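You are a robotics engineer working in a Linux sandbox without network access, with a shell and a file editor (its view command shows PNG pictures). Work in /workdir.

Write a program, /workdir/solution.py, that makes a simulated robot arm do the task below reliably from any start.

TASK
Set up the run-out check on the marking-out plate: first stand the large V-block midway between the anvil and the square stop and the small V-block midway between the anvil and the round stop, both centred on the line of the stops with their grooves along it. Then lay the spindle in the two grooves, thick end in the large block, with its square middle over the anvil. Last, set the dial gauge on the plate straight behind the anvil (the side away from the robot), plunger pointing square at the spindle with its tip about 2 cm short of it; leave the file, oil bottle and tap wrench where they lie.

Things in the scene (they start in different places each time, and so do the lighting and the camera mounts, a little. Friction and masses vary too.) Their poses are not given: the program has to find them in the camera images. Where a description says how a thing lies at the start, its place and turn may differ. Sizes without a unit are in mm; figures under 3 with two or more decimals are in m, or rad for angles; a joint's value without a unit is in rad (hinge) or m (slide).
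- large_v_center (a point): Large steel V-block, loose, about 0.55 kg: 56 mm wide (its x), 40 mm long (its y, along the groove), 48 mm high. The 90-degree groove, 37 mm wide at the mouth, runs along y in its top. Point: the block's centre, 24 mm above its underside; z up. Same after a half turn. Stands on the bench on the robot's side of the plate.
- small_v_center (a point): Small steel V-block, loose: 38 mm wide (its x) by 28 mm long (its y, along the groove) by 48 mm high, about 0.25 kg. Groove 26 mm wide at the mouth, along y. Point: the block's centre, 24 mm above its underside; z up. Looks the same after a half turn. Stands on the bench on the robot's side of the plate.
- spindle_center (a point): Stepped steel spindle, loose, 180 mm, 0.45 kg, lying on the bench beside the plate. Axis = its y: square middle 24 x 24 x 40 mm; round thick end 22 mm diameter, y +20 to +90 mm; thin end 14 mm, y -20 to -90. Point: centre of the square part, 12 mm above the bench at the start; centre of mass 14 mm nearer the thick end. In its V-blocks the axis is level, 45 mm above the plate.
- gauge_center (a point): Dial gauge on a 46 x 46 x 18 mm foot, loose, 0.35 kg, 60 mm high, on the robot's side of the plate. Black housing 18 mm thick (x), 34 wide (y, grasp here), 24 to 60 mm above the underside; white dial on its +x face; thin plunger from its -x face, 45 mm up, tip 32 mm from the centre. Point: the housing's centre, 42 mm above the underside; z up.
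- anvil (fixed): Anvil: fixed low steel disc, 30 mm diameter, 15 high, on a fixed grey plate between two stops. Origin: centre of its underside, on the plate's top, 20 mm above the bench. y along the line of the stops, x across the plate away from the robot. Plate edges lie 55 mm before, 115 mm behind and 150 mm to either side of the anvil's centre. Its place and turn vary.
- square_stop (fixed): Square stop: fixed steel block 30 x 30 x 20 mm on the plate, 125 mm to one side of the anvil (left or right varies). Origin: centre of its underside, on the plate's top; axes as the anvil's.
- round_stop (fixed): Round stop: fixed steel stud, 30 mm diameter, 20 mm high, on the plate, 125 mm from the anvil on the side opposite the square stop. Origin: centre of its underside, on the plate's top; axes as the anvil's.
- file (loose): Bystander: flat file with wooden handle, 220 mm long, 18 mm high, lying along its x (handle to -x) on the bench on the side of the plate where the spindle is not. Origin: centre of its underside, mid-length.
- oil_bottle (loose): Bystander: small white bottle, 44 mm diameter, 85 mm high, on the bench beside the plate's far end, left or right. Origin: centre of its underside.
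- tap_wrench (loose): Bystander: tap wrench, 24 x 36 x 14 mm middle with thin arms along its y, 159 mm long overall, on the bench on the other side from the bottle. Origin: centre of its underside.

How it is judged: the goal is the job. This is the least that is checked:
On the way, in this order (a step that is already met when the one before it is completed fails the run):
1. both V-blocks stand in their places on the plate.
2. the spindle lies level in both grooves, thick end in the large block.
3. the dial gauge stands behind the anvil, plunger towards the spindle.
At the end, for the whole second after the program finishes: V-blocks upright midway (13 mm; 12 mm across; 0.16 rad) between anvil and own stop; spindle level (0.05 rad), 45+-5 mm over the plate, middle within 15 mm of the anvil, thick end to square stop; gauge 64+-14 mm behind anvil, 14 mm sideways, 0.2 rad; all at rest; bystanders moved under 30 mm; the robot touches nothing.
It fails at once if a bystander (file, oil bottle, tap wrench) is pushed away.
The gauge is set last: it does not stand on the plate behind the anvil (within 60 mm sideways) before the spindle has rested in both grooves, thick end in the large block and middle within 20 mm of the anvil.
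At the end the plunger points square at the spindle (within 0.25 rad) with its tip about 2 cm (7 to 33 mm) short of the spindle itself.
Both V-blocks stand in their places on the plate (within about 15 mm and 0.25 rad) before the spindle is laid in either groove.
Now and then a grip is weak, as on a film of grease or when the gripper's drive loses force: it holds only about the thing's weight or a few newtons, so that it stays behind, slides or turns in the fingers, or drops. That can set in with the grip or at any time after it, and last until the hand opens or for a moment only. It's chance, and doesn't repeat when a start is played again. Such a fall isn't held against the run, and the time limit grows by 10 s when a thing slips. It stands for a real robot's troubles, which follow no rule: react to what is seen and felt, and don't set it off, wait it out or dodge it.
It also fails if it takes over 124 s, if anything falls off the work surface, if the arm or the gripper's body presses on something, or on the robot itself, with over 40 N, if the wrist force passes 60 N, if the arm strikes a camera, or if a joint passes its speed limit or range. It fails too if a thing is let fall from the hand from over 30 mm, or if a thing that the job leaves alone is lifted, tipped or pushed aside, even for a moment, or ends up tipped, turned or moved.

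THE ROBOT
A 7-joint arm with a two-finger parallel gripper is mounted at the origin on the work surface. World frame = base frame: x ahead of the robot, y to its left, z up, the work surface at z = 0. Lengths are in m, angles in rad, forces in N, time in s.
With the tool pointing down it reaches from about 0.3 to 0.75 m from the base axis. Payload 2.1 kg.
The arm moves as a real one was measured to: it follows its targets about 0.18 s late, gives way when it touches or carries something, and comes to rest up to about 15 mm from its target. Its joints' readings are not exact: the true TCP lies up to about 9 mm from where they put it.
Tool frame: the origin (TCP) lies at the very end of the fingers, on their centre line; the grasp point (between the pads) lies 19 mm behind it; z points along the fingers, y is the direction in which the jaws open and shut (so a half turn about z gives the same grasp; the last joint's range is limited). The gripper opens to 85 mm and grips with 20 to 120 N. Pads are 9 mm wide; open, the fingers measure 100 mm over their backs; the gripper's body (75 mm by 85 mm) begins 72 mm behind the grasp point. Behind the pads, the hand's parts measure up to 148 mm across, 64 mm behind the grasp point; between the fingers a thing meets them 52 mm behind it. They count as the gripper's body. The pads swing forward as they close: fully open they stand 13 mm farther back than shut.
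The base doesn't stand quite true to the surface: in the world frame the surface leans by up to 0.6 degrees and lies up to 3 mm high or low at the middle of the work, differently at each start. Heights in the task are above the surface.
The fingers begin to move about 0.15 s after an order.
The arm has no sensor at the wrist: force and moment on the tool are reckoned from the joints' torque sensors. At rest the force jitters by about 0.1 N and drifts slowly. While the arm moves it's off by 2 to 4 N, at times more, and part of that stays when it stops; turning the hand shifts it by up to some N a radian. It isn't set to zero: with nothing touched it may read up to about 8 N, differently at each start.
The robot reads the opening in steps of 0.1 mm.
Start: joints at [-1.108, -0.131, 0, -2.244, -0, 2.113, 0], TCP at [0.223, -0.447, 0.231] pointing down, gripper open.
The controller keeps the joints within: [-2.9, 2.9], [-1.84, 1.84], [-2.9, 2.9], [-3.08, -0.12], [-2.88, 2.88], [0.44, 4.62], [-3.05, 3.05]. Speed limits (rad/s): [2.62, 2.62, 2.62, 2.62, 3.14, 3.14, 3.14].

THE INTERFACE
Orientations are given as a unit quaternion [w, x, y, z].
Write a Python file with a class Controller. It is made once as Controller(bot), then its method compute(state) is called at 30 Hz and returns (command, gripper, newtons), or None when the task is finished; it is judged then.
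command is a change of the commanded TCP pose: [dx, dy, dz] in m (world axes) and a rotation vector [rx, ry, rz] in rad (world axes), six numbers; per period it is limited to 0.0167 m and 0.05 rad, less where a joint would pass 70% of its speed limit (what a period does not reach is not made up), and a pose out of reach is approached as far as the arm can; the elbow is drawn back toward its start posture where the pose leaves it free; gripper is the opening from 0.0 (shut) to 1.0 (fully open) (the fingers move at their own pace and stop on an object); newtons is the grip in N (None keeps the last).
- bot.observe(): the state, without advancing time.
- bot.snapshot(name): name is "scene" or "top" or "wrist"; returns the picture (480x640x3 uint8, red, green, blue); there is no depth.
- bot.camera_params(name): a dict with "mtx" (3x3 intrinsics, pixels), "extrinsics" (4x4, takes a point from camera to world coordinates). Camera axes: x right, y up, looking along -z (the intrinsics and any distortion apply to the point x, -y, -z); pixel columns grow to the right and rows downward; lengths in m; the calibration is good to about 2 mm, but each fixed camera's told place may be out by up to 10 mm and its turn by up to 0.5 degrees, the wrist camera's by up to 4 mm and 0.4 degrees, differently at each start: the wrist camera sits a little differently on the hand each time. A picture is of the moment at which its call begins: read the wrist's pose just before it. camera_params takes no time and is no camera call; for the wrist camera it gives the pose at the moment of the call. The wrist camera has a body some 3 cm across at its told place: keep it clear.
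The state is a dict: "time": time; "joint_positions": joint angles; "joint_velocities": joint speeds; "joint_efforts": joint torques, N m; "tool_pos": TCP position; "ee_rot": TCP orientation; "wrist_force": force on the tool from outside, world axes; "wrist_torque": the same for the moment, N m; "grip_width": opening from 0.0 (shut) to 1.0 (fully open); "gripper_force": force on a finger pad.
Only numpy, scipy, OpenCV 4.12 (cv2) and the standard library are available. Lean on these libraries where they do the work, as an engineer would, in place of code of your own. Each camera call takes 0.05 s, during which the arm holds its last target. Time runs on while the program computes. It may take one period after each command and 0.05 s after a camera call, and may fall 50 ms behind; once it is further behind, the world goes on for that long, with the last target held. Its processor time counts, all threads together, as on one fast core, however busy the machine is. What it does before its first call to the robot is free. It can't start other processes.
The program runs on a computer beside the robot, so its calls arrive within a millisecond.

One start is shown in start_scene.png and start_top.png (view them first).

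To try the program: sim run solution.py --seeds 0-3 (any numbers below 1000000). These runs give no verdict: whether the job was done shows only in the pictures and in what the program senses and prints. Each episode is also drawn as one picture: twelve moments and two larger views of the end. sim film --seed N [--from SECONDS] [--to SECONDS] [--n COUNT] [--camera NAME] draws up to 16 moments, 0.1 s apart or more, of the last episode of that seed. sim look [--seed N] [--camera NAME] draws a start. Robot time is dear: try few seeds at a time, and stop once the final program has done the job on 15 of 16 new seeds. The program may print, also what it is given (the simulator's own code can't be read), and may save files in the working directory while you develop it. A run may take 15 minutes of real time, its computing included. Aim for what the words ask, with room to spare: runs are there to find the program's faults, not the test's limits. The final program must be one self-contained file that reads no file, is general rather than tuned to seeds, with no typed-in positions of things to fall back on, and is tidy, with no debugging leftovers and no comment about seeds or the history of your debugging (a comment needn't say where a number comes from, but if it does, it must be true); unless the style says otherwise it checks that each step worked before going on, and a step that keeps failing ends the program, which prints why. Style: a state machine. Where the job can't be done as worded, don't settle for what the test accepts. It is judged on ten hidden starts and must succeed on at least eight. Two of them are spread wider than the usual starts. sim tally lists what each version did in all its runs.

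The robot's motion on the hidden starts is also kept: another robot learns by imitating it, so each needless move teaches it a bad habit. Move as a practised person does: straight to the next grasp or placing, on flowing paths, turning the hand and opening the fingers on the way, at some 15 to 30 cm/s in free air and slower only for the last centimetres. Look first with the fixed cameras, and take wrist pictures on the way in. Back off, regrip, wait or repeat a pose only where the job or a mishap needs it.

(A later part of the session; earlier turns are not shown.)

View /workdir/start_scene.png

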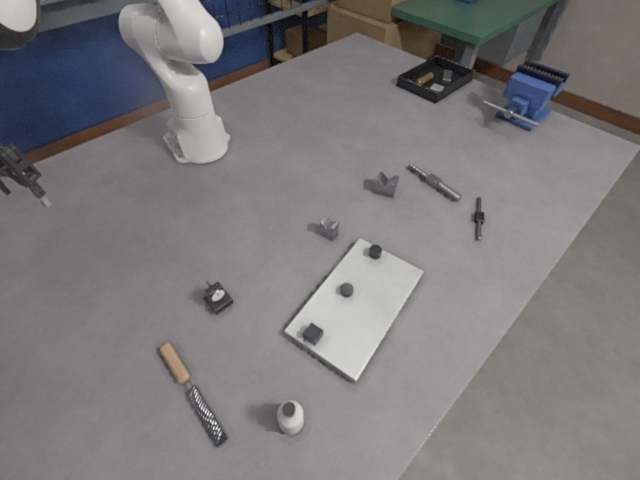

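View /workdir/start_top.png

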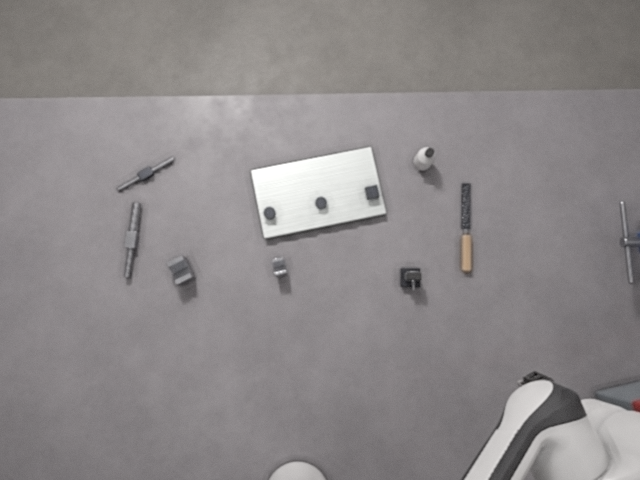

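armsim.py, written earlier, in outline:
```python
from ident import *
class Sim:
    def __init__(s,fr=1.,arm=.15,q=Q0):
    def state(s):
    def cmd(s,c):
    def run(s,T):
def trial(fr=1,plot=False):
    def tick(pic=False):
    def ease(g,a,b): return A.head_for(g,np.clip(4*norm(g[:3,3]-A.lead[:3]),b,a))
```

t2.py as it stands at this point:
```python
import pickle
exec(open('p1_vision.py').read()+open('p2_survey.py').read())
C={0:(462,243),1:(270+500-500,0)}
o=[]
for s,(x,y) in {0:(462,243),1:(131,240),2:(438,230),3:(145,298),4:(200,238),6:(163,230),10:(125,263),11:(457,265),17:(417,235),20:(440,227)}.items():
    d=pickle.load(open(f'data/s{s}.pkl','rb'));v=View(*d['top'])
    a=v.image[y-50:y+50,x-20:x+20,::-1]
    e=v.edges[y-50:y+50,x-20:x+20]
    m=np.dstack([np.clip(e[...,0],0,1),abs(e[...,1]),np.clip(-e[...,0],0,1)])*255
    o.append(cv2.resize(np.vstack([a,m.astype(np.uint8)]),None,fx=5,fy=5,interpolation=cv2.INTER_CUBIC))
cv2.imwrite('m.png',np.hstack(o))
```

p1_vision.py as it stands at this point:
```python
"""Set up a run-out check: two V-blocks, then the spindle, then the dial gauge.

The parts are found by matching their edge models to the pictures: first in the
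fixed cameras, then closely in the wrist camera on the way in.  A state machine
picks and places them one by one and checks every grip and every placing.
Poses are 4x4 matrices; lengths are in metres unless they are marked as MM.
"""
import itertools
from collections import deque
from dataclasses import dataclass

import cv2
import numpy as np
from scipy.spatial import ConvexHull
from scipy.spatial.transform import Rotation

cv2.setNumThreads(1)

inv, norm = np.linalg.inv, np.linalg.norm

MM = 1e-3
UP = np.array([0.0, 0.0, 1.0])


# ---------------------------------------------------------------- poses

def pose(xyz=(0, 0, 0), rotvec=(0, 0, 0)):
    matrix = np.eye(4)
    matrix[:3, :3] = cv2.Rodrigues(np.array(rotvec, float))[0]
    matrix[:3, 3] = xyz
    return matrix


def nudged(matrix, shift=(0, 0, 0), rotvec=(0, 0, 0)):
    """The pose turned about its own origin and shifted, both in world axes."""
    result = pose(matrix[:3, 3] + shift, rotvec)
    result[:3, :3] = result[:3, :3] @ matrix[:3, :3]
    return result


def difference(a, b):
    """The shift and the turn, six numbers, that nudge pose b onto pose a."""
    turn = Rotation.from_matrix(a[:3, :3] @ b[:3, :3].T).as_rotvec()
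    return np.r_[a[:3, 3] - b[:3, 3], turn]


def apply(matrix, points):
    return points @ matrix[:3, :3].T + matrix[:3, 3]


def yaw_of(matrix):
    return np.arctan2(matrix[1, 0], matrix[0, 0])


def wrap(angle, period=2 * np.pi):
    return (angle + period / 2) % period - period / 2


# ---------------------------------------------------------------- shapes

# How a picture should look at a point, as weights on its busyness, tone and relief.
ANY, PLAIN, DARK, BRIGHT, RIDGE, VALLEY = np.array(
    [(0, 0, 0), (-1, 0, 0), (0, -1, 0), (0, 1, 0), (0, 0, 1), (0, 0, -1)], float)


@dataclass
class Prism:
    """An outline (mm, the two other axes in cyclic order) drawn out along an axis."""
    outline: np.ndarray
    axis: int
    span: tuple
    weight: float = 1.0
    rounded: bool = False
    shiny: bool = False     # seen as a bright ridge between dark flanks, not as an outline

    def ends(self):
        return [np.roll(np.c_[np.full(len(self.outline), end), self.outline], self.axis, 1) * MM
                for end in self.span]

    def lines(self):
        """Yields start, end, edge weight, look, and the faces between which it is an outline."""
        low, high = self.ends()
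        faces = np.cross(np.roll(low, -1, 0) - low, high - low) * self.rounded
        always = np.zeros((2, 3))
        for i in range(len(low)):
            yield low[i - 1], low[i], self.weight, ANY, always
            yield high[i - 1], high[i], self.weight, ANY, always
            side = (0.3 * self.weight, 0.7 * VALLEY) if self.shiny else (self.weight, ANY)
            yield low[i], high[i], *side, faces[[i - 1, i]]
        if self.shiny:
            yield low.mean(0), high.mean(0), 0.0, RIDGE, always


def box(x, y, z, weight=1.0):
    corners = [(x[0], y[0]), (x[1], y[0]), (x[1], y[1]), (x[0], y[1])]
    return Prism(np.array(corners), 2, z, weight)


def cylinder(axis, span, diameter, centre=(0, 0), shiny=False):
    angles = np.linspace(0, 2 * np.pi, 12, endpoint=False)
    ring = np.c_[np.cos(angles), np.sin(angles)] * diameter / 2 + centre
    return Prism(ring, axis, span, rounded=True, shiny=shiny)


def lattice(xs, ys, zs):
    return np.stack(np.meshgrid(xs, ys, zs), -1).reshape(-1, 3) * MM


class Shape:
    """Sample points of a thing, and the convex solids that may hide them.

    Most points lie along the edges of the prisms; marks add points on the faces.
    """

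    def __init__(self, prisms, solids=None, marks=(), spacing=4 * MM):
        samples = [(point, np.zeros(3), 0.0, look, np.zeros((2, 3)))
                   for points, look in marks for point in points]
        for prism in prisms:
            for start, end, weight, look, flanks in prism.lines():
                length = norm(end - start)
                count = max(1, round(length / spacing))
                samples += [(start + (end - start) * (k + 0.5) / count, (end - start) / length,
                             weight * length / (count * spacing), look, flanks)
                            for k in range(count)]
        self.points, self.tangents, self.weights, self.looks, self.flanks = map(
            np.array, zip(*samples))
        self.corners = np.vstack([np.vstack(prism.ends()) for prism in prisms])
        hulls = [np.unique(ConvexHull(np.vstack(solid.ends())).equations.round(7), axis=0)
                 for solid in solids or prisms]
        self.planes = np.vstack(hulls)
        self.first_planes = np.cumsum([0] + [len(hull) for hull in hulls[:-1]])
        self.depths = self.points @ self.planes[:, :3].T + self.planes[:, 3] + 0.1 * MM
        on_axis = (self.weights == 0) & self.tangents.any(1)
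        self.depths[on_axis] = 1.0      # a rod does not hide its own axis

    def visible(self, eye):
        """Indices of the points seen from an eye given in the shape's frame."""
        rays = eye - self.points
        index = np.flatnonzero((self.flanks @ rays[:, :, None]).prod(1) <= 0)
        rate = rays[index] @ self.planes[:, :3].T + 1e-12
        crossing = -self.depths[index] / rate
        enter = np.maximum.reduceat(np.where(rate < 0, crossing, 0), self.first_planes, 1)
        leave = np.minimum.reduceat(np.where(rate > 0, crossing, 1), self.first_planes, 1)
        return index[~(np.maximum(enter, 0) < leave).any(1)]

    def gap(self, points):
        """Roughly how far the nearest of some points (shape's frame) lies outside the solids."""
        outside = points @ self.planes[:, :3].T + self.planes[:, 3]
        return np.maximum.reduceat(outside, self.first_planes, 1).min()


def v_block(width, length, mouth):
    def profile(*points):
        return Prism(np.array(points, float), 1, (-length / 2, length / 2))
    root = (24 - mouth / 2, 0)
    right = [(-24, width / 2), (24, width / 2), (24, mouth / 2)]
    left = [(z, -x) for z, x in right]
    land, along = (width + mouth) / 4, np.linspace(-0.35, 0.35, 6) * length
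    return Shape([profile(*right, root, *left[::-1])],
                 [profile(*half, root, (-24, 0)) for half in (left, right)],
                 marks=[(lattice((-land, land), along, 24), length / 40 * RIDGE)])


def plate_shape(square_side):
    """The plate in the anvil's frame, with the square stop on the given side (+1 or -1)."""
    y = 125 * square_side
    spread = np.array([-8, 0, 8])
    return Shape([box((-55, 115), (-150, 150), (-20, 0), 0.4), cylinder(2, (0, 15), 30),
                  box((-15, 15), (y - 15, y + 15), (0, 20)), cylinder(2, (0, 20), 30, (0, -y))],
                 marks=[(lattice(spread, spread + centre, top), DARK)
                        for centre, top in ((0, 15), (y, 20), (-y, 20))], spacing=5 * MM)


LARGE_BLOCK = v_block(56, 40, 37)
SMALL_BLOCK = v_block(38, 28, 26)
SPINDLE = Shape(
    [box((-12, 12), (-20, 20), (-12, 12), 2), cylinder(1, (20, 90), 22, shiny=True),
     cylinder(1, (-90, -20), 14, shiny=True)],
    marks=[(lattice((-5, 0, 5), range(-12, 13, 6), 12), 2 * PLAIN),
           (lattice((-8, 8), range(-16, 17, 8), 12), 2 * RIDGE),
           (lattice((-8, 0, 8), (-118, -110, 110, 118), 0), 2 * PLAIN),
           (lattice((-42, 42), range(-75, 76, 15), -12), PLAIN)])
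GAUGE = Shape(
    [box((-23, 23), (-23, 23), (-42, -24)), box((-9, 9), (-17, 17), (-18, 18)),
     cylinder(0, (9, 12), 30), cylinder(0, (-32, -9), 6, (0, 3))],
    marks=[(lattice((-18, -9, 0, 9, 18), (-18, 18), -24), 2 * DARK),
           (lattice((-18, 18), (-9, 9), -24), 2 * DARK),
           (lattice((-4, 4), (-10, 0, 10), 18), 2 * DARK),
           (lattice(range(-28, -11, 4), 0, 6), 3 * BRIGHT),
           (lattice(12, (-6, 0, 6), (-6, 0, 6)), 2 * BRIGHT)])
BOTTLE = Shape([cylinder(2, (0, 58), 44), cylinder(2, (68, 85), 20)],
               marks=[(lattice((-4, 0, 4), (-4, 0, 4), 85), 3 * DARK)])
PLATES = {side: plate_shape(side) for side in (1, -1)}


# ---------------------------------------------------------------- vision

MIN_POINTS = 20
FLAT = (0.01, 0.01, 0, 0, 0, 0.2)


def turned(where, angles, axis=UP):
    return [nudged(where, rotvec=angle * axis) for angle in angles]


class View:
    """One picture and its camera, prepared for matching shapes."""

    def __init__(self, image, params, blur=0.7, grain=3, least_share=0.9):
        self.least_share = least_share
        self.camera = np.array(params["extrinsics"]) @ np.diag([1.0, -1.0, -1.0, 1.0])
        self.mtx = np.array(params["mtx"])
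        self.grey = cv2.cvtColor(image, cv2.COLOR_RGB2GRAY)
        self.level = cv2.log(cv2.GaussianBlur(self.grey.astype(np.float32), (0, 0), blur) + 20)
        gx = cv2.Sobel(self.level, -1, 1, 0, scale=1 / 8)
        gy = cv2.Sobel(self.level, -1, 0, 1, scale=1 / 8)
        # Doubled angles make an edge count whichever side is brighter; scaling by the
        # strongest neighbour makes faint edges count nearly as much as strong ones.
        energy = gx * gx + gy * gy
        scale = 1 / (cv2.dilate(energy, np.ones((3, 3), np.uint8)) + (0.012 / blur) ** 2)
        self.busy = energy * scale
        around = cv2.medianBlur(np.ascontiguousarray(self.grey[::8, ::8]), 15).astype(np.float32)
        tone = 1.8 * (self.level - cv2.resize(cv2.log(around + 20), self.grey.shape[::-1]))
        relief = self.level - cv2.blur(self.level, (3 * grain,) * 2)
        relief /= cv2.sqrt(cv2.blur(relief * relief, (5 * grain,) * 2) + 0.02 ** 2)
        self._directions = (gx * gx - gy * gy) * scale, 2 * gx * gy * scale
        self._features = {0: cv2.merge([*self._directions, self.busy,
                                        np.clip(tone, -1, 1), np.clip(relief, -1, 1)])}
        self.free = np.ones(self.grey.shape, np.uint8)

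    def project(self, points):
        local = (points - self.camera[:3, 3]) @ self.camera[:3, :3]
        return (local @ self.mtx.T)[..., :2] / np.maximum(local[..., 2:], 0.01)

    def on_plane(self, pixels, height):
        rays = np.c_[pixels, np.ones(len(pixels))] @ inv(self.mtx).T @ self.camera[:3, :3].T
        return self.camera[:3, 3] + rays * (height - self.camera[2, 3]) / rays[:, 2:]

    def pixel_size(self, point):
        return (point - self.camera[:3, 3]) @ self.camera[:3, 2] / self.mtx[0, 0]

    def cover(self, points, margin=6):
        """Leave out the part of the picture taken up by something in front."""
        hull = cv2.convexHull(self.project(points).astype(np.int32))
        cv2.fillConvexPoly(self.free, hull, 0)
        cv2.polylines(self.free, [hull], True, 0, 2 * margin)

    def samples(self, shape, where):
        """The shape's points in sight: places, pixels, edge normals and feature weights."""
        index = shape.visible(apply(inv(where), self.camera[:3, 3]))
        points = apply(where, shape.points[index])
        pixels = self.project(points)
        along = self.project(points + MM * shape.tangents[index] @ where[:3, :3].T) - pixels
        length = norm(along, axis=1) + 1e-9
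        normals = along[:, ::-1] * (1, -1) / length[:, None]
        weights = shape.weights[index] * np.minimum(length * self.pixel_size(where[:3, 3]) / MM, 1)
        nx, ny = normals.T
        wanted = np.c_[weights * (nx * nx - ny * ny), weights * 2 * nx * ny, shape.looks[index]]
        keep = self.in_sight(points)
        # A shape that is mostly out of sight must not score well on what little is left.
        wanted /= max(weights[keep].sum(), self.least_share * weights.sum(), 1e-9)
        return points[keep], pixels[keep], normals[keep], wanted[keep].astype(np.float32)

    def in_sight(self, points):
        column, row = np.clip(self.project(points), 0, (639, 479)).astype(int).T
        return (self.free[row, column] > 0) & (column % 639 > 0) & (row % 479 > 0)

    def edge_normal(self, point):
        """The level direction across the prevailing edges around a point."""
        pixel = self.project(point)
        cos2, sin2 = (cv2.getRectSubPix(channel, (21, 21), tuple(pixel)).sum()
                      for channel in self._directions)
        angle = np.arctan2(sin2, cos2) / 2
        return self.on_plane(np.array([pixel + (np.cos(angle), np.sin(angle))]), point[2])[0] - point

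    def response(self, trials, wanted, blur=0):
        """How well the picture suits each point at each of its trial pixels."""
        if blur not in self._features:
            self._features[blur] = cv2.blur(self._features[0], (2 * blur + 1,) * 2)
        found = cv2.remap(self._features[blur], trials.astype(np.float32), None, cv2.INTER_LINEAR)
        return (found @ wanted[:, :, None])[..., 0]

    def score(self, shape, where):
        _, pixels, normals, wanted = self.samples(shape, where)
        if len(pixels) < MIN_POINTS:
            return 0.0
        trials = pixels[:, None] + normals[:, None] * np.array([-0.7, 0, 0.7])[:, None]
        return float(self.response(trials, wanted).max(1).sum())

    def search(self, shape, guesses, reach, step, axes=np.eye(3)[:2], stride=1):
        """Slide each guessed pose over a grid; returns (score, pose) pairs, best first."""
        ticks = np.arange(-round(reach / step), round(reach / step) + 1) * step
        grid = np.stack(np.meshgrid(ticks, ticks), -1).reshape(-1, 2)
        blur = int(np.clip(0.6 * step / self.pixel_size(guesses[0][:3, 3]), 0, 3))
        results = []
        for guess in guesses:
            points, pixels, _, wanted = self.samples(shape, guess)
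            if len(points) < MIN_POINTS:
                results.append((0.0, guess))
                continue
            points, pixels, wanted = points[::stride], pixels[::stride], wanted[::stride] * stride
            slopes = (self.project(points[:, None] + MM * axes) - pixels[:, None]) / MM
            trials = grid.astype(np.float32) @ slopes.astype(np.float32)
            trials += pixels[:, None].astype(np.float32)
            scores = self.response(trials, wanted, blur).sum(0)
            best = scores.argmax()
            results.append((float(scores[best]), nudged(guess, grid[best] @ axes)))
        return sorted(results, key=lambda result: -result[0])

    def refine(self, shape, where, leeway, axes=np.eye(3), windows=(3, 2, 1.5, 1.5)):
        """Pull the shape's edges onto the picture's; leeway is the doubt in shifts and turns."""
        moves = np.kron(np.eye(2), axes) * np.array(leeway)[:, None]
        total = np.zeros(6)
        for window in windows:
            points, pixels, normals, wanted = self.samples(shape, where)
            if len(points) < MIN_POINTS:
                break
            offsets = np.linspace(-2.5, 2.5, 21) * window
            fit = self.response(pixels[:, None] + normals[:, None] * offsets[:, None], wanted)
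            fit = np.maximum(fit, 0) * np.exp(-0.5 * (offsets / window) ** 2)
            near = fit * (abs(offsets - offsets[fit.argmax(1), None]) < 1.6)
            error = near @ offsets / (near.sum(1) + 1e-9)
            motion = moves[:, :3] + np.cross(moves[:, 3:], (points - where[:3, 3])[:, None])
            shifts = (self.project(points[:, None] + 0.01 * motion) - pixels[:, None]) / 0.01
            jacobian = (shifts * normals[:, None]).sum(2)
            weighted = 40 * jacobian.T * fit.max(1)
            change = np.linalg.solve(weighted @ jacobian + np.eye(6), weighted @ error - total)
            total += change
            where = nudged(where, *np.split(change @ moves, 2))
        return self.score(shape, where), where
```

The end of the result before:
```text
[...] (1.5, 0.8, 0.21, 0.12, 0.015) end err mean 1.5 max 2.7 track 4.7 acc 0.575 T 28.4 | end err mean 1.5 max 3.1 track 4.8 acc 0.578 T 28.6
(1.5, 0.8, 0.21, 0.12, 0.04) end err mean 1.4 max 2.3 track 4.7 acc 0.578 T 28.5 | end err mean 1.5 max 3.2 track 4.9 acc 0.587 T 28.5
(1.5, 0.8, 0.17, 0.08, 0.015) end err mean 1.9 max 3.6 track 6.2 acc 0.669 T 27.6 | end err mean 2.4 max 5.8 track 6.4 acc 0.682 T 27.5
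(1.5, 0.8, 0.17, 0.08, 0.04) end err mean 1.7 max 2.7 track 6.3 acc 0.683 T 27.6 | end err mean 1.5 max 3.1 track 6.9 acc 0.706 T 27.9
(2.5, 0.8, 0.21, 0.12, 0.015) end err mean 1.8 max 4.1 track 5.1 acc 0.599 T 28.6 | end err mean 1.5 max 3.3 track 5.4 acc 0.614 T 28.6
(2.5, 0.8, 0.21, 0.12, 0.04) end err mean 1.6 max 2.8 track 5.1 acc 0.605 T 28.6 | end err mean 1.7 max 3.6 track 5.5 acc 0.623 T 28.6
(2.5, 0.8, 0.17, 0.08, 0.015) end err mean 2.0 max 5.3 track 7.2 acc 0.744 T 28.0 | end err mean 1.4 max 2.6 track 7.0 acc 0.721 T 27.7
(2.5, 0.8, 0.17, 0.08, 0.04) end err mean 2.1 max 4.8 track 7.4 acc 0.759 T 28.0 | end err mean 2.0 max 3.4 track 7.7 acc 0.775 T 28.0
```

```bash
cd /workdir; cat > sweep.py <<'E'
from armsim import *
import multiprocessing as mp
P=[(ki,kp,l,d,.03) for ki,kp in((1.2,0.1),(1.8,.3)) for l,d in((.23,.12),(.25,.12),(.21,.1),(.23,.1),(.27,.15),(.2,.08))]
for r in mp.Pool(4).map(job,P): print(r)
E
OMP_NUM_THREADS=1 python3 sweep.py
python3 - <<'E'
s=open('p1_vision.py').read()
s=s.replace("blur=0.7, grain=3, least_share=0.9):","blur=0.7, grain=3, least_share=0.9, faint=0.012):").replace("(0.012 / blur)","(faint / blur)")
s=s.replace("GAUGE = Shape(","""SPINDLE_OUTLINE = Shape([box((-12, 12), (-20, 20), (-12, 12), 1.5), cylinder(1, (20, 90), 22),
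                         cylinder(1, (-90, -20), 14)], spacing=2.5 * MM)
GAUGE = Shape(""")
open('p1_vision.py','w').write(s)
E
cat > t7.py <<'E'
import pickle,sys,time
exec(open('p1_vision.py').read()+open('p2_survey.py').read()+open('p3_arm.py').read())
np.set_printoptions(precision=1,suppress=True,linewidth=200)
SH=dict(L=LARGE_BLOCK,S=SMALL_BLOCK,P=SPINDLE,G=GAUGE,p1=PLATES[1],p2=PLATES[-1])
for fn in sys.argv[1:]:
  log,pics,notes=pickle.load(open(fn,'rb'));load={}
  for t,k,i,nm,w,sc,tool,an,lead in notes:
    if k=='load': load[i]=(nm,w)
    if k!='plate': continue
    o='%.1f'%t
    for blur,faint in ((1.2,.012),(1.2,.06),(2,.05)):
        v=View(*pics[i][1:3],blur,11,.5,faint)
        for h in sum(hand_outline(pics[i][3]['grip_width']*.085),[]): v.cover(apply(tool,h),2)
        v.cover(apply(load[i][1],SH[load[i][0]].corners),3);t0=time.time()
        g=[x for dz in(-.005,0,.005) for x in turned(nudged(an,UP*(dz+.022-an[2,3])),(-.015,0,.015))]
        s,r=best(v.refine(SH[nm],x,(.005,.005,.004,0,0,.02)) for _,x in v.search(SH[nm],g,.016,.002,stride=3)[:2])
        o+=' | %.2f %s %.3f'%(s,r[:3,3]*1e3,yaw_of(r))
    print(o,round(time.time()-t0,3))
E
OMP_NUM_THREADS=1 python3 t7.py data/old0.pkl data/old1.pkl
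```

```text
(1.2, 0.1, 0.23, 0.12, 0.03) end err mean 2.0 max 2.8 track 3.9 acc 0.430 T 28.1 | end err mean 1.6 max 2.5 track 3.7 acc 0.430 T 28.3
(1.2, 0.1, 0.25, 0.12, 0.03) end err mean 3.7 max 5.1 track 5.1 acc 0.429 T 28.2 | end err mean 2.7 max 4.4 track 4.2 acc 0.427 T 28.6
(1.2, 0.1, 0.21, 0.1, 0.03) end err mean 2.2 max 2.8 track 4.8 acc 0.466 T 27.7 | end err mean 1.6 max 2.3 track 4.4 acc 0.459 T 27.9
(1.2, 0.1, 0.23, 0.1, 0.03) end err mean 3.7 max 5.0 track 5.4 acc 0.447 T 27.9 | end err mean 2.7 max 4.6 track 4.6 acc 0.447 T 28.3
(1.2, 0.1, 0.27, 0.15, 0.03) end err mean 2.7 max 3.8 track 3.9 acc 0.399 T 28.6 | end err mean 2.3 max 3.7 track 3.3 acc 0.400 T 28.7
(1.2, 0.1, 0.2, 0.08, 0.03) end err mean 3.1 max 3.6 track 5.5 acc 0.479 T 27.4 | end err mean 2.2 max 3.3 track 5.1 acc 0.483 T 27.6
(1.8, 0.3, 0.23, 0.12, 0.03) end err mean 2.2 max 3.4 track 3.9 acc 0.450 T 28.1 | end err mean 1.4 max 3.0 track 3.8 acc 0.457 T 28.3
(1.8, 0.3, 0.25, 0.12, 0.03) end err mean 3.1 max 4.6 track 4.2 acc 0.429 T 28.8 | end err mean 2.5 max 4.4 track 3.5 acc 0.427 T 29.0
(1.8, 0.3, 0.21, 0.1, 0.03) end err mean 2.4 max 3.0 track 4.5 acc 0.486 T 27.8 | end err mean 1.5 max 2.4 track 4.4 acc 0.486 T 28.0
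(1.8, 0.3, 0.23, 0.1, 0.03) end err mean 3.3 max 5.2 track 4.7 acc 0.466 T 28.6 | end err mean 2.4 max 3.9 track 4.1 acc 0.462 T 28.7
(1.8, 0.3, 0.27, 0.15, 0.03) end err mean 2.4 max 3.6 track 3.4 acc 0.402 T 28.8 | end err mean 2.0 max 3.4 track 3.0 acc 0.406 T 28.8
(1.8, 0.3, 0.2, 0.08, 0.03) end err mean 3.2 max 4.5 track 5.4 acc 0.524 T 27.7 | end err mean 2.1 max 2.9 track 5.1 acc 0.518 T 27.8
7.0 | 0.45 [ 671.8 -115.4   26.2] -0.177 | 0.42 [ 671.7 -115.2   26.5] -0.180 | 0.46 [ 671.8 -115.4   26.2] -0.176 0.019
7.4 | 0.60 [ 670.  -116.3   26.7] -0.179 | 0.56 [ 670.1 -116.3   26.6] -0.179 | 0.64 [ 670.2 -116.4   26.7] -0.179 0.018
7.9 | 0.60 [ 670.  -116.3   26.2] -0.176 | 0.53 [ 669.9 -116.3   26.4] -0.181 | 0.61 [ 670.  -116.5   26.7] -0.182 0.019
14.7 | 0.53 [ 675.  -114.7   25.4] -0.186 | 0.42 [ 674.8 -114.2   26.1] -0.186 | 0.48 [ 675.1 -114.4   25.7] -0.185 0.021
15.2 | 0.77 [ 672.5 -116.    27.3] -0.182 | 0.69 [ 672.5 -115.9   27.3] -0.182 | 0.82 [ 672.5 -115.8   27.5] -0.181 0.021
15.7 | 0.62 [ 668.8 -115.5   18.2] -0.184 | 0.59 [ 671.6 -116.2   27.5] -0.184 | 0.69 [ 671.7 -116.1   27.7] -0.184 0.019
22.6 | 0.57 [ 671.3 -112.9   19.3] -0.189 | 0.44 [ 670.8 -113.2   19.7] -0.187 | 0.50 [ 671.9 -112.9   18.8] -0.193 0.019
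23.1 | 0.71 [ 669.3 -117.2   23.3] -0.178 | 0.69 [ 668.9 -115.9   25. ] -0.177 | 0.79 [ 668.9 -115.9   25. ] -0.177 0.02
32.0 | 0.72 [ 672.1 -118.    27.1] -0.180 | 0.63 [ 672.1 -117.8   27.3] -0.181 | 0.73 [ 672.  -117.8   27.5] -0.180 0.025
32.5 | 0.58 [ 672.  -116.7   27.3] -0.184 | 0.51 [ 672.  -116.8   26.9] -0.184 | 0.63 [ 672.  -117.    27.1] -0.184 0.023
7.1 | 0.47 [664.   98.3  24.6] 0.198 | 0.33 [664.3  98.2  23.9] 0.191 | 0.40 [664.1  98.2  24.7] 0.200 0.018
7.5 | 0.62 [668.   90.9  22.4] 0.202 | 0.58 [666.4  97.3  22.9] 0.200 | 0.66 [666.5  97.2  22.8] 0.198 0.019
8.0 | 0.64 [666.5  96.8  22.6] 0.196 | 0.49 [666.5  96.8  22.5] 0.196 | 0.52 [666.4  97.1  22.5] 0.194 0.018
8.5 | 0.61 [666.4  98.8  23.1] 0.203 | 0.47 [665.3  97.5  24.6] 0.195 | 0.50 [665.3  97.4  24.8] 0.196 0.021
11.8 | 0.64 [663.   98.1  16.4] 0.189 | 0.50 [663.2  98.1  16.6] 0.190 | 0.55 [665.2  98.1  23.3] 0.192 0.02
12.3 | 0.64 [665.8  98.3  22.6] 0.195 | 0.51 [666.3  98.3  22.7] 0.199 | 0.57 [666.2  98.2  22.7] 0.199 0.022
14.9 | 0.67 [665.3  99.4  23.8] 0.197 | 0.49 [666.   99.1  23.3] 0.200 | 0.57 [666.   99.3  23.3] 0.200 0.024
15.4 | 0.60 [665.6  97.9  22.4] 0.191 | 0.47 [663.7  97.8  16.8] 0.188 | 0.55 [665.4  98.3  22.9] 0.190 0.02
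21.6 | 0.52 [664.1  98.1  25.4] 0.189 | 0.42 [664.8  97.9  24. ] 0.194 | 0.47 [665.4  97.3  22.3] 0.203 0.019
22.1 | 0.46 [673.3  91.   17.1] 0.185 | 0.47 [663.4  95.9  21.5] 0.197 | 0.53 [663.3  96.   21.7] 0.198 0.019
22.6 | 0.51 [662.9  96.3  21.8] 0.199 | 0.44 [663.   96.3  21.6] 0.195 | 0.48 [662.9  96.4  21.9] 0.197 0.02
23.1 | 0.55 [662.6  96.7  21.5] 0.194 | 0.45 [662.6  96.7  21.5] 0.195 | 0.49 [662.7  96.7  21.8] 0.194 0.021
32.6 | 0.51 [674.6  98.4  21.7] 0.189 | 0.36 [674.5  98.6  21.9] 0.189 | 0.36 [677.8  98.6  21.1] 0.211 0.021
33.0 | 0.56 [672.1  99.8  25.9] 0.185 | 0.51 [672.8  99.4  24.2] 0.192 | 0.57 [672.9  99.5  24.2] 0.195 0.02
40.6 | 0.68 [670.1  99.6  20.7] 0.204 | 0.50 [669.8  99.4  21.4] 0.206 | 0.54 [670.1  99.7  20.4] 0.205 0.018
41.1 | 0.67 [668.9  96.4  25.5] 0.203 | 0.49 [669.3  95.8  24.7] 0.203 | 0.53 [669.   94.5  25.7] 0.202 0.021
41.5 | 0.61 [670.4  91.9  23.4] 0.193 | 0.48 [670.4  92.4  23.7] 0.192 | 0.59 [670.3  92.4  23.4] 0.191 0.026
42.0 | 0.56 [669.6  94.6  21.6] 0.193 | 0.45 [669.8  93.8  22.1] 0.193 | 0.54 [669.9  93.5  22.2] 0.192 0.028
```

```bash
cd /workdir; cat >> p2_survey.py <<'E'


def fit_in_hand(view, shape, tool, held):
    """The scored pose of a thing in the fingers: as it was held, and as it may have slipped."""
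    axes = tool[:3, :3].T
    _, near = view.search(shape, [tool @ held], 3 * MM, MM, axes[:2])[0]
    steady = view.refine(shape, near, (2 * MM, 2 * MM, 1.5 * MM, 0, 0, 0.01), axes)
    swings = [nudged(tool, 10 * MM * axes[2], angle * axes[1]) @ inv(tool) @ steady[1]
              for angle in np.arange(-5, 6) * 0.12]
    fits = view.search(shape, swings, 16 * MM, 2 * MM, axes[[0, 2]], stride=2)[:2]
    return steady, best(view.refine(shape, where, (5 * MM, MM, 5 * MM, 0, 0.1, 0), axes)
                        for _, where in fits)
E
cat > t8.py <<'E'
import pickle,sys,time
exec(open('p1_vision.py').read()+open('p2_survey.py').read()+open('p3_arm.py').read())
np.set_printoptions(precision=1,suppress=True,linewidth=200)
SH=dict(L=LARGE_BLOCK,S=SMALL_BLOCK,P=SPINDLE_OUTLINE,G=GAUGE)
for fn in sys.argv[2:]:
  log,pics,notes=pickle.load(open(fn,'rb'));held=None
  for t,k,i,nm,w,sc,tool,an,lead in notes:
    if k=='part': held=None
    if k!='load' or nm not in sys.argv[1]: continue
    if held is None: held=inv(tool)@w
    v=View(*pics[i][1:3],1.2,11,.5);t0=time.time()
    a,b=fit_in_hand(v,SH[nm],tool,held);held=inv(tool)@a[1];t1=time.time()-t0
    f=lambda x:'%.2f %s %5.2f'%(x[0],(inv(tool)@x[1])[:3,3]*1e3,difference(inv(tool)@x[1],held)[4])
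    o='%.1f %s %s / %s'%(t,nm,f(a),f(b))
    for dz,an in ((.008,0),(.006,.25),(.006,-.25)):
        c,d=fit_in_hand(v,SH[nm],tool,inv(pose((0,0,dz),(0,an,0)))@held);o+=' | %.2f %s'%(c[0],f(d))
    print(o,round(t1,3))
E
export OMP_NUM_THREADS=1; python3 t8.py P data/old0.pkl data/old1.pkl;python3 t8.py SG data/old0.pkl
cat > t9.py <<'E'
import pickle,sys,time
exec(open('p1_vision.py').read()+open('p2_survey.py').read()+open('p3_arm.py').read())
np.set_printoptions(precision=1,suppress=True,linewidth=200)
PADS=Shape([box((-4.5,4.5),(y,y+.1),(-50.5,-13)) for y in (-42.6,42.5)],marks=[(lattice(0,(-42.5,42.5),range(-46,-14,3)),DARK)],spacing=2*MM)
o=[];R=[]
for s in range(30):
    d=pickle.load(open(f'data/s{s}.pkl','rb'));st=d['st'];tool=pose(st['tool_pos'],Rotation.from_quat(st['ee_rot'],scalar_first=True).as_rotvec())
    v=View(*d['wrist'],1.2,11,.5);ax=tool[:3,:3].T
    sc,w=best(v.refine(PADS,g,(.002,.002,.002,0,0,0),ax) for _,g in v.search(PADS,[nudged(tool,UP*z) for z in(-.003,0,.003)],.006,.0005,ax[:2]))
    r=(inv(tool)@w)[:3,3]*1e3;R.append(r);print(s,'%.2f'%sc,r,end='; ')
    im=cv2.resize(d['wrist'][0][...,::-1],None,fx=2,fy=2)
    for p in v.samples(PADS,w)[1]: cv2.circle(im,tuple(((p+.5)*2).astype(int).tolist()),1,(0,0,255),-1)
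    o.append(np.hstack([im[620:900,120:320],im[620:900,740:900]]))
print(np.mean(R,0),np.std(R,0));cv2.imwrite('m.png',np.vstack([np.hstack(o[i:i+5]) for i in (0,5,10)]))
E
python3 t9.py
```

View /workdir/m.png

```text
21.7 P 0.58 [-13.4  -1.   -7.6]  0.00 / 0.60 [-11.6  -0.8  -4.8]  0.03 | 0.53 0.57 [-13.9  -1.4  -8.7] -0.01 | 0.33 0.59 [-12.9  -0.9  -3. ] -0.05 | 0.45 0.55 [-11.9  -0.3  -1.3] -0.02 0.043
22.1 P 0.70 [-13.3  -1.   -7.5]  0.00 / 0.66 [-12.8  -0.8  -1.8] -0.07 | 0.66 0.72 [-13.3  -1.1  -7.6]  0.00 | 0.33 0.71 [-13.2  -1.   -7.3]  0.01 | 0.49 0.65 [-12.2  -0.5  -2.2] -0.02 0.033
22.6 P 0.72 [-13.2  -0.9  -7.1]  0.00 / 0.71 [-12.9  -0.8  -6.6]  0.00 | 0.66 0.71 [-13.1  -0.9  -7. ]  0.00 | 0.31 0.71 [-13.   -0.9  -6.9]  0.01 | 0.45 0.69 [-12.4  -0.7  -5.8]  0.02 0.032
23.1 P 0.62 [-13.8  -0.9  -7.8]  0.00 / 0.61 [-13.3  -0.9  -7.3] -0.00 | 0.64 0.64 [-14.2  -1.2  -8.9]  0.00 | 0.28 0.63 [-13.8  -1.   -7.9]  0.01 | 0.41 0.61 [-12.8  -0.6  -5.6]  0.02 0.031
23.6 P 0.67 [-13.8  -1.   -8.1]  0.00 / 0.67 [-13.6  -0.9  -7.8]  0.00 | 0.66 0.68 [-13.7  -1.   -8.3]  0.01 | 0.32 0.66 [-13.1  -0.7  -7.2]  0.02 | 0.45 0.64 [-13.2  -0.7  -6.6]  0.01 0.032
24.1 P 0.69 [-13.6  -1.   -8.1]  0.00 / 0.69 [-13.2  -0.9  -7.5] -0.00 | 0.63 0.68 [-13.9  -1.2  -8.9] -0.01 | 0.34 0.68 [-13.4  -1.   -7.9]  0.00 | 0.49 0.58 [-8.5 -0.1  0.5]  0.11 0.029
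24.5 P 0.68 [-13.5  -0.9  -7.9]  0.00 / 0.67 [-13.1  -0.9  -7.2] -0.01 | 0.63 0.67 [-13.7  -1.2  -8.5] -0.01 | 0.34 0.67 [-13.4  -0.9  -7.9]  0.01 | 0.48 0.59 [-12.   -0.2  -1.9] -0.03 0.032
25.0 P 0.65 [-13.4  -0.9  -8. ]  0.00 / 0.64 [-12.8  -0.8  -6.8] -0.01 | 0.63 0.61 [-13.5  -1.1  -7.4] -0.03 | 0.35 0.63 [-13.5  -1.   -8. ]  0.00 | 0.47 0.61 [-12.2  -0.3  -5.6]  0.01 0.031
27.8 P 0.51 [-16.8   2.2  -5.3]  0.00 / 0.53 [-16.8   2.4  -5.9]  0.08 | 0.42 0.52 [-16.6   2.4  -5.7]  0.10 | 0.34 0.52 [-16.8   2.3  -6.1]  0.08 | 0.48 0.54 [-10.    4.9   5.1]  0.25 0.035
28.3 P 0.46 [-17.    2.1  -5.8]  0.00 / 0.53 [-14.4   2.1  -6.7]  0.23 | 0.42 0.57 [-15.1   2.6  -4.2]  0.19 | 0.30 0.52 [-13.8   2.3  -5.6]  0.24 | 0.54 0.57 [-11.7   2.8  -0.8]  0.36 0.035
31.6 P 0.49 [-15.7   2.2  -5.7]  0.00 / 0.51 [-15.4   2.6  -5.7]  0.07 | 0.49 0.52 [-16.8   1.9  -8.3]  0.03 | 0.35 0.51 [-16.5   1.8  -7.6] -0.01 | 0.46 0.52 [-9.5  4.9  3.9]  0.26 0.034
32.1 P 0.46 [-15.7   2.2  -5.8]  0.00 / 0.58 [-10.6   2.7  -0.5]  0.32 | 0.56 0.65 [-16.7   1.5  -8.1]  0.04 | 0.31 0.55 [-14.4   2.   -4.7]  0.13 | 0.53 0.53 [-9.   2.4  2. ]  0.38 0.032
32.6 P 0.45 [-16.    2.1  -6.1]  0.00 / 0.50 [-7.8  2.9  4.9]  0.35 | 0.48 0.52 [-16.1   1.5  -6.8]  0.04 | 0.32 0.51 [-12.8   2.1  -7. ]  0.21 | 0.49 0.52 [-12.4   1.9  -8.1]  0.25 0.041
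33.0 P 0.48 [-16.    2.1  -6.5]  0.00 / 0.49 [-11.7   2.1  -7.4]  0.23 | 0.44 0.49 [-16.6   0.9  -8.9]  0.02 | 0.32 0.52 [-14.2   1.8  -9.9]  0.19 | 0.49 0.52 [-12.4   2.   -7.9]  0.26 0.03
33.5 P 0.46 [-16.3   2.   -7.2]  0.00 / 0.54 [-11.4   2.   -6.3]  0.35 | 0.39 0.54 [-14.2   1.8  -8.6]  0.21 | 0.31 0.56 [-11.4   1.8  -6.1]  0.32 | 0.51 0.55 [-10.8   2.   -4.1]  0.32 0.029
34.0 P 0.49 [-16.3   1.8  -7.7]  0.00 / 0.52 [-14.1   1.6 -10.1]  0.22 | 0.42 0.41 [-8.9  0.2  1.8]  0.36 | 0.30 0.51 [-14.2   1.7  -9.3]  0.22 | 0.48 0.48 [-16.5   1.7  -8.4]  0.03 0.029
34.5 P 0.52 [-16.3   1.8  -7.7]  0.00 / 0.55 [-13.1   1.8  -8.8]  0.23 | 0.45 0.53 [-14.7   1.6 -10.1]  0.20 | 0.28 0.45 [-4.2  3.7 17.7]  0.39 | 0.51 0.53 [-12.5   1.9  -7.4]  0.24 0.054
34.9 P 0.52 [-16.3   1.7  -7.7]  0.00 / 0.52 [-16.3   1.7  -7.5] -0.00 | 0.44 0.49 [-17.1   0.1 -17.6]  0.17 | 0.32 0.55 [-12.7   1.8  -7.7]  0.24 | 0.52 0.51 [-16.3   1.7  -7.7]  0.01 0.035
13.3 S 0.68 [ -3.5  -1.2 -13.6]  0.00 / 0.66 [ -4.5  -1.3 -16.1]  0.00 | 0.65 0.69 [ -5.2  -2.3 -17.7]  0.01 | 0.53 0.69 [ -3.6  -1.3 -13.7] -0.01 | 0.46 0.66 [ -4.3  -2.4 -17.5]  0.04 0.025
13.8 S 0.74 [ -3.6  -1.3 -13.9]  0.00 / 0.74 [ -4.5  -1.3 -16.3]  0.01 | 0.69 0.74 [ -5.6  -2.3 -18.5]  0.01 | 0.52 0.74 [ -3.6  -1.4 -14. ] -0.00 | 0.46 0.75 [ -3.7  -1.4 -14.2]  0.00 0.023
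14.2 S 0.78 [ -3.8  -1.4 -14.6]  0.00 / 0.79 [ -3.9  -1.5 -15. ]  0.00 | 0.66 0.77 [ -4.5  -1.9 -16.2]  0.01 | 0.48 0.77 [ -3.9  -1.4 -15. ]  0.00 | 0.46 0.79 [ -3.9  -1.5 -14.9]  0.00 0.026
14.7 S 0.80 [ -3.9  -1.5 -15.1]  0.00 / 0.81 [ -4.   -1.5 -15.2] -0.00 | 0.66 0.78 [ -4.4  -1.9 -16.1] -0.00 | 0.41 0.81 [ -4.   -1.5 -15.3] -0.01 | 0.42 0.81 [ -3.9  -1.4 -15. ] -0.00 0.023
15.2 S 0.83 [ -3.8  -1.4 -14.7]  0.00 / 0.83 [ -3.8  -1.4 -14.5] -0.00 | 0.60 0.77 [ -4.5  -1.9 -16.1]  0.00 | 0.38 0.82 [ -3.7  -1.4 -14.4] -0.00 | 0.46 0.83 [ -3.8  -1.4 -14.6] -0.00 0.021
15.7 S 0.77 [ -3.7  -1.3 -14.5]  0.00 / 0.77 [ -3.6  -1.2 -14.1] -0.00 | 0.60 0.73 [ -4.7  -1.9 -16.4]  0.01 | 0.43 0.78 [ -3.7  -1.3 -14.4] -0.00 | 0.44 0.77 [ -3.6  -1.2 -14.1] -0.00 0.021
30.1 G 0.83 [  0.9  -1.6 -12. ]  0.00 / 0.82 [ -1.   -1.5 -18. ]  0.01 | 0.83 0.82 [ -0.1  -1.3 -16.2] -0.00 | 0.54 0.82 [  1.1  -1.7 -14.5] -0.03 | 0.65 0.81 [ -0.9  -1.8 -18. ]  0.00 0.026
30.6 G 0.85 [  1.3  -1.5 -11.5]  0.00 / 0.88 [ -0.4  -1.4 -17.2]  0.01 | 0.86 0.85 [  0.6  -1.4 -15.2]  0.00 | 0.58 0.87 [ -0.4  -1.4 -17.3]  0.01 | 0.68 0.83 [  0.   -1.9 -15.2]  0.02 0.026
31.1 G 0.90 [  1.5  -1.4 -11.2]  0.00 / 0.85 [ -0.4  -1.4 -17.1]  0.01 | 0.85 0.87 [ -0.8  -1.9 -18. ]  0.01 | 0.56 0.85 [  1.   -1.3 -14.7] -0.01 | 0.69 0.84 [ -0.7  -1.3 -17.8]  0.01 0.026
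31.6 G 0.81 [  1.5  -1.4 -11.1]  0.00 / 0.77 [ -0.4  -1.4 -16.8]  0.01 | 0.78 0.78 [  0.7  -1.3 -15. ] -0.00 | 0.52 0.76 [  0.4  -1.7 -15.2] -0.00 | 0.63 0.76 [ -0.   -1.9 -15.3]  0.02 0.026
32.0 G 0.76 [  1.   -1.6 -11.7]  0.00 / 0.70 [ -0.5  -1.7 -17.6]  0.11 | 0.73 0.71 [ -0.2  -1.5 -16. ]  0.01 | 0.53 0.72 [  1.7  -1.3 -13.8] -0.03 | 0.65 0.72 [  0.6  -1.7 -13.8]  0.01 0.026
32.5 G 0.77 [  1.2  -1.5 -11.6]  0.00 / 0.71 [  1.   -1.6 -13.6] -0.00 | 0.72 0.75 [ -0.   -1.3 -16. ]  0.01 | 0.52 0.77 [  1.3  -1.2 -14.6] -0.02 | 0.63 0.79 [  0.6  -1.6 -12.4]  0.02 0.029
33.0 G 0.75 [  1.1  -1.5 -11.7]  0.00 / 0.69 [  0.8  -1.6 -13.8] -0.00 | 0.70 0.75 [ -2.1  -1.3 -13.4] -0.14 | 0.48 0.69 [  0.4  -1.5 -14.9]  0.00 | 0.63 0.69 [ -0.8  -1.6 -19.7]  0.00 0.03
0 0.86 [ 0.7 -1.7 -3.5]; 1 0.89 [ 0.3  2.  -2.9]; 2 0.87 [ 1.2 -1.  -2.2]; 3 0.88 [-1.8 -0.6 -4.3]; 4 0.84 [-2.8 -1.4 -1.7]; 5 0.86 [-4.3 -1.5 -2.1]; 6 0.79 [-1.8 -2.3 -5.1]; 7 0.89 [-1.1  0.4 -3.3]; 8 0.86 [-0.7  0.8 -2.8]; 9 0.87 [-1.5 -2.1 -3. ]; 10 0.91 [ 1.   1.9 -1.8]; 11 0.87 [ 1.7 -1.7 -2.1]; 12 0.84 [-1.7 -0.5 -5. ]; 13 0.86 [-1.5 -2.5 -3.2]; 14 0.87 [ 0.1 -1.4 -3. ]; 15 0.85 [-2.2  3.1 -4.4]; 16 0.82 [ 0.4  0.1 -3.8]; 17 0.86 [-4.   0.2 -4. ]; 18 0.79 [ 0.6 -1.1 -4.7]; 19 0.85 [-1.   1.5 -2.3]; 20 0.88 [-1.5 -0.7 -3.6]; 21 0.90 [-2.7 -0.7 -2.9]; 22 0.89 [-0.  -1.1 -1.4]; 23 0.85 [-0.8 -0.9 -4.9]; 24 0.89 [-4.5  2.4 -1.7]; 25 0.89 [ 0.2  1.9 -3. ]; 26 0.82 [ 1.5  0.3 -3.4]; 27 0.88 [-1.7 -2.9 -1.5]; 28 0.85 [-2.   0.9 -0.9]; 29 0.88 [ 0.8 -1.  -4.1]; [-1.  -0.3 -3.1] [1.7 1.5 1.1]
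```

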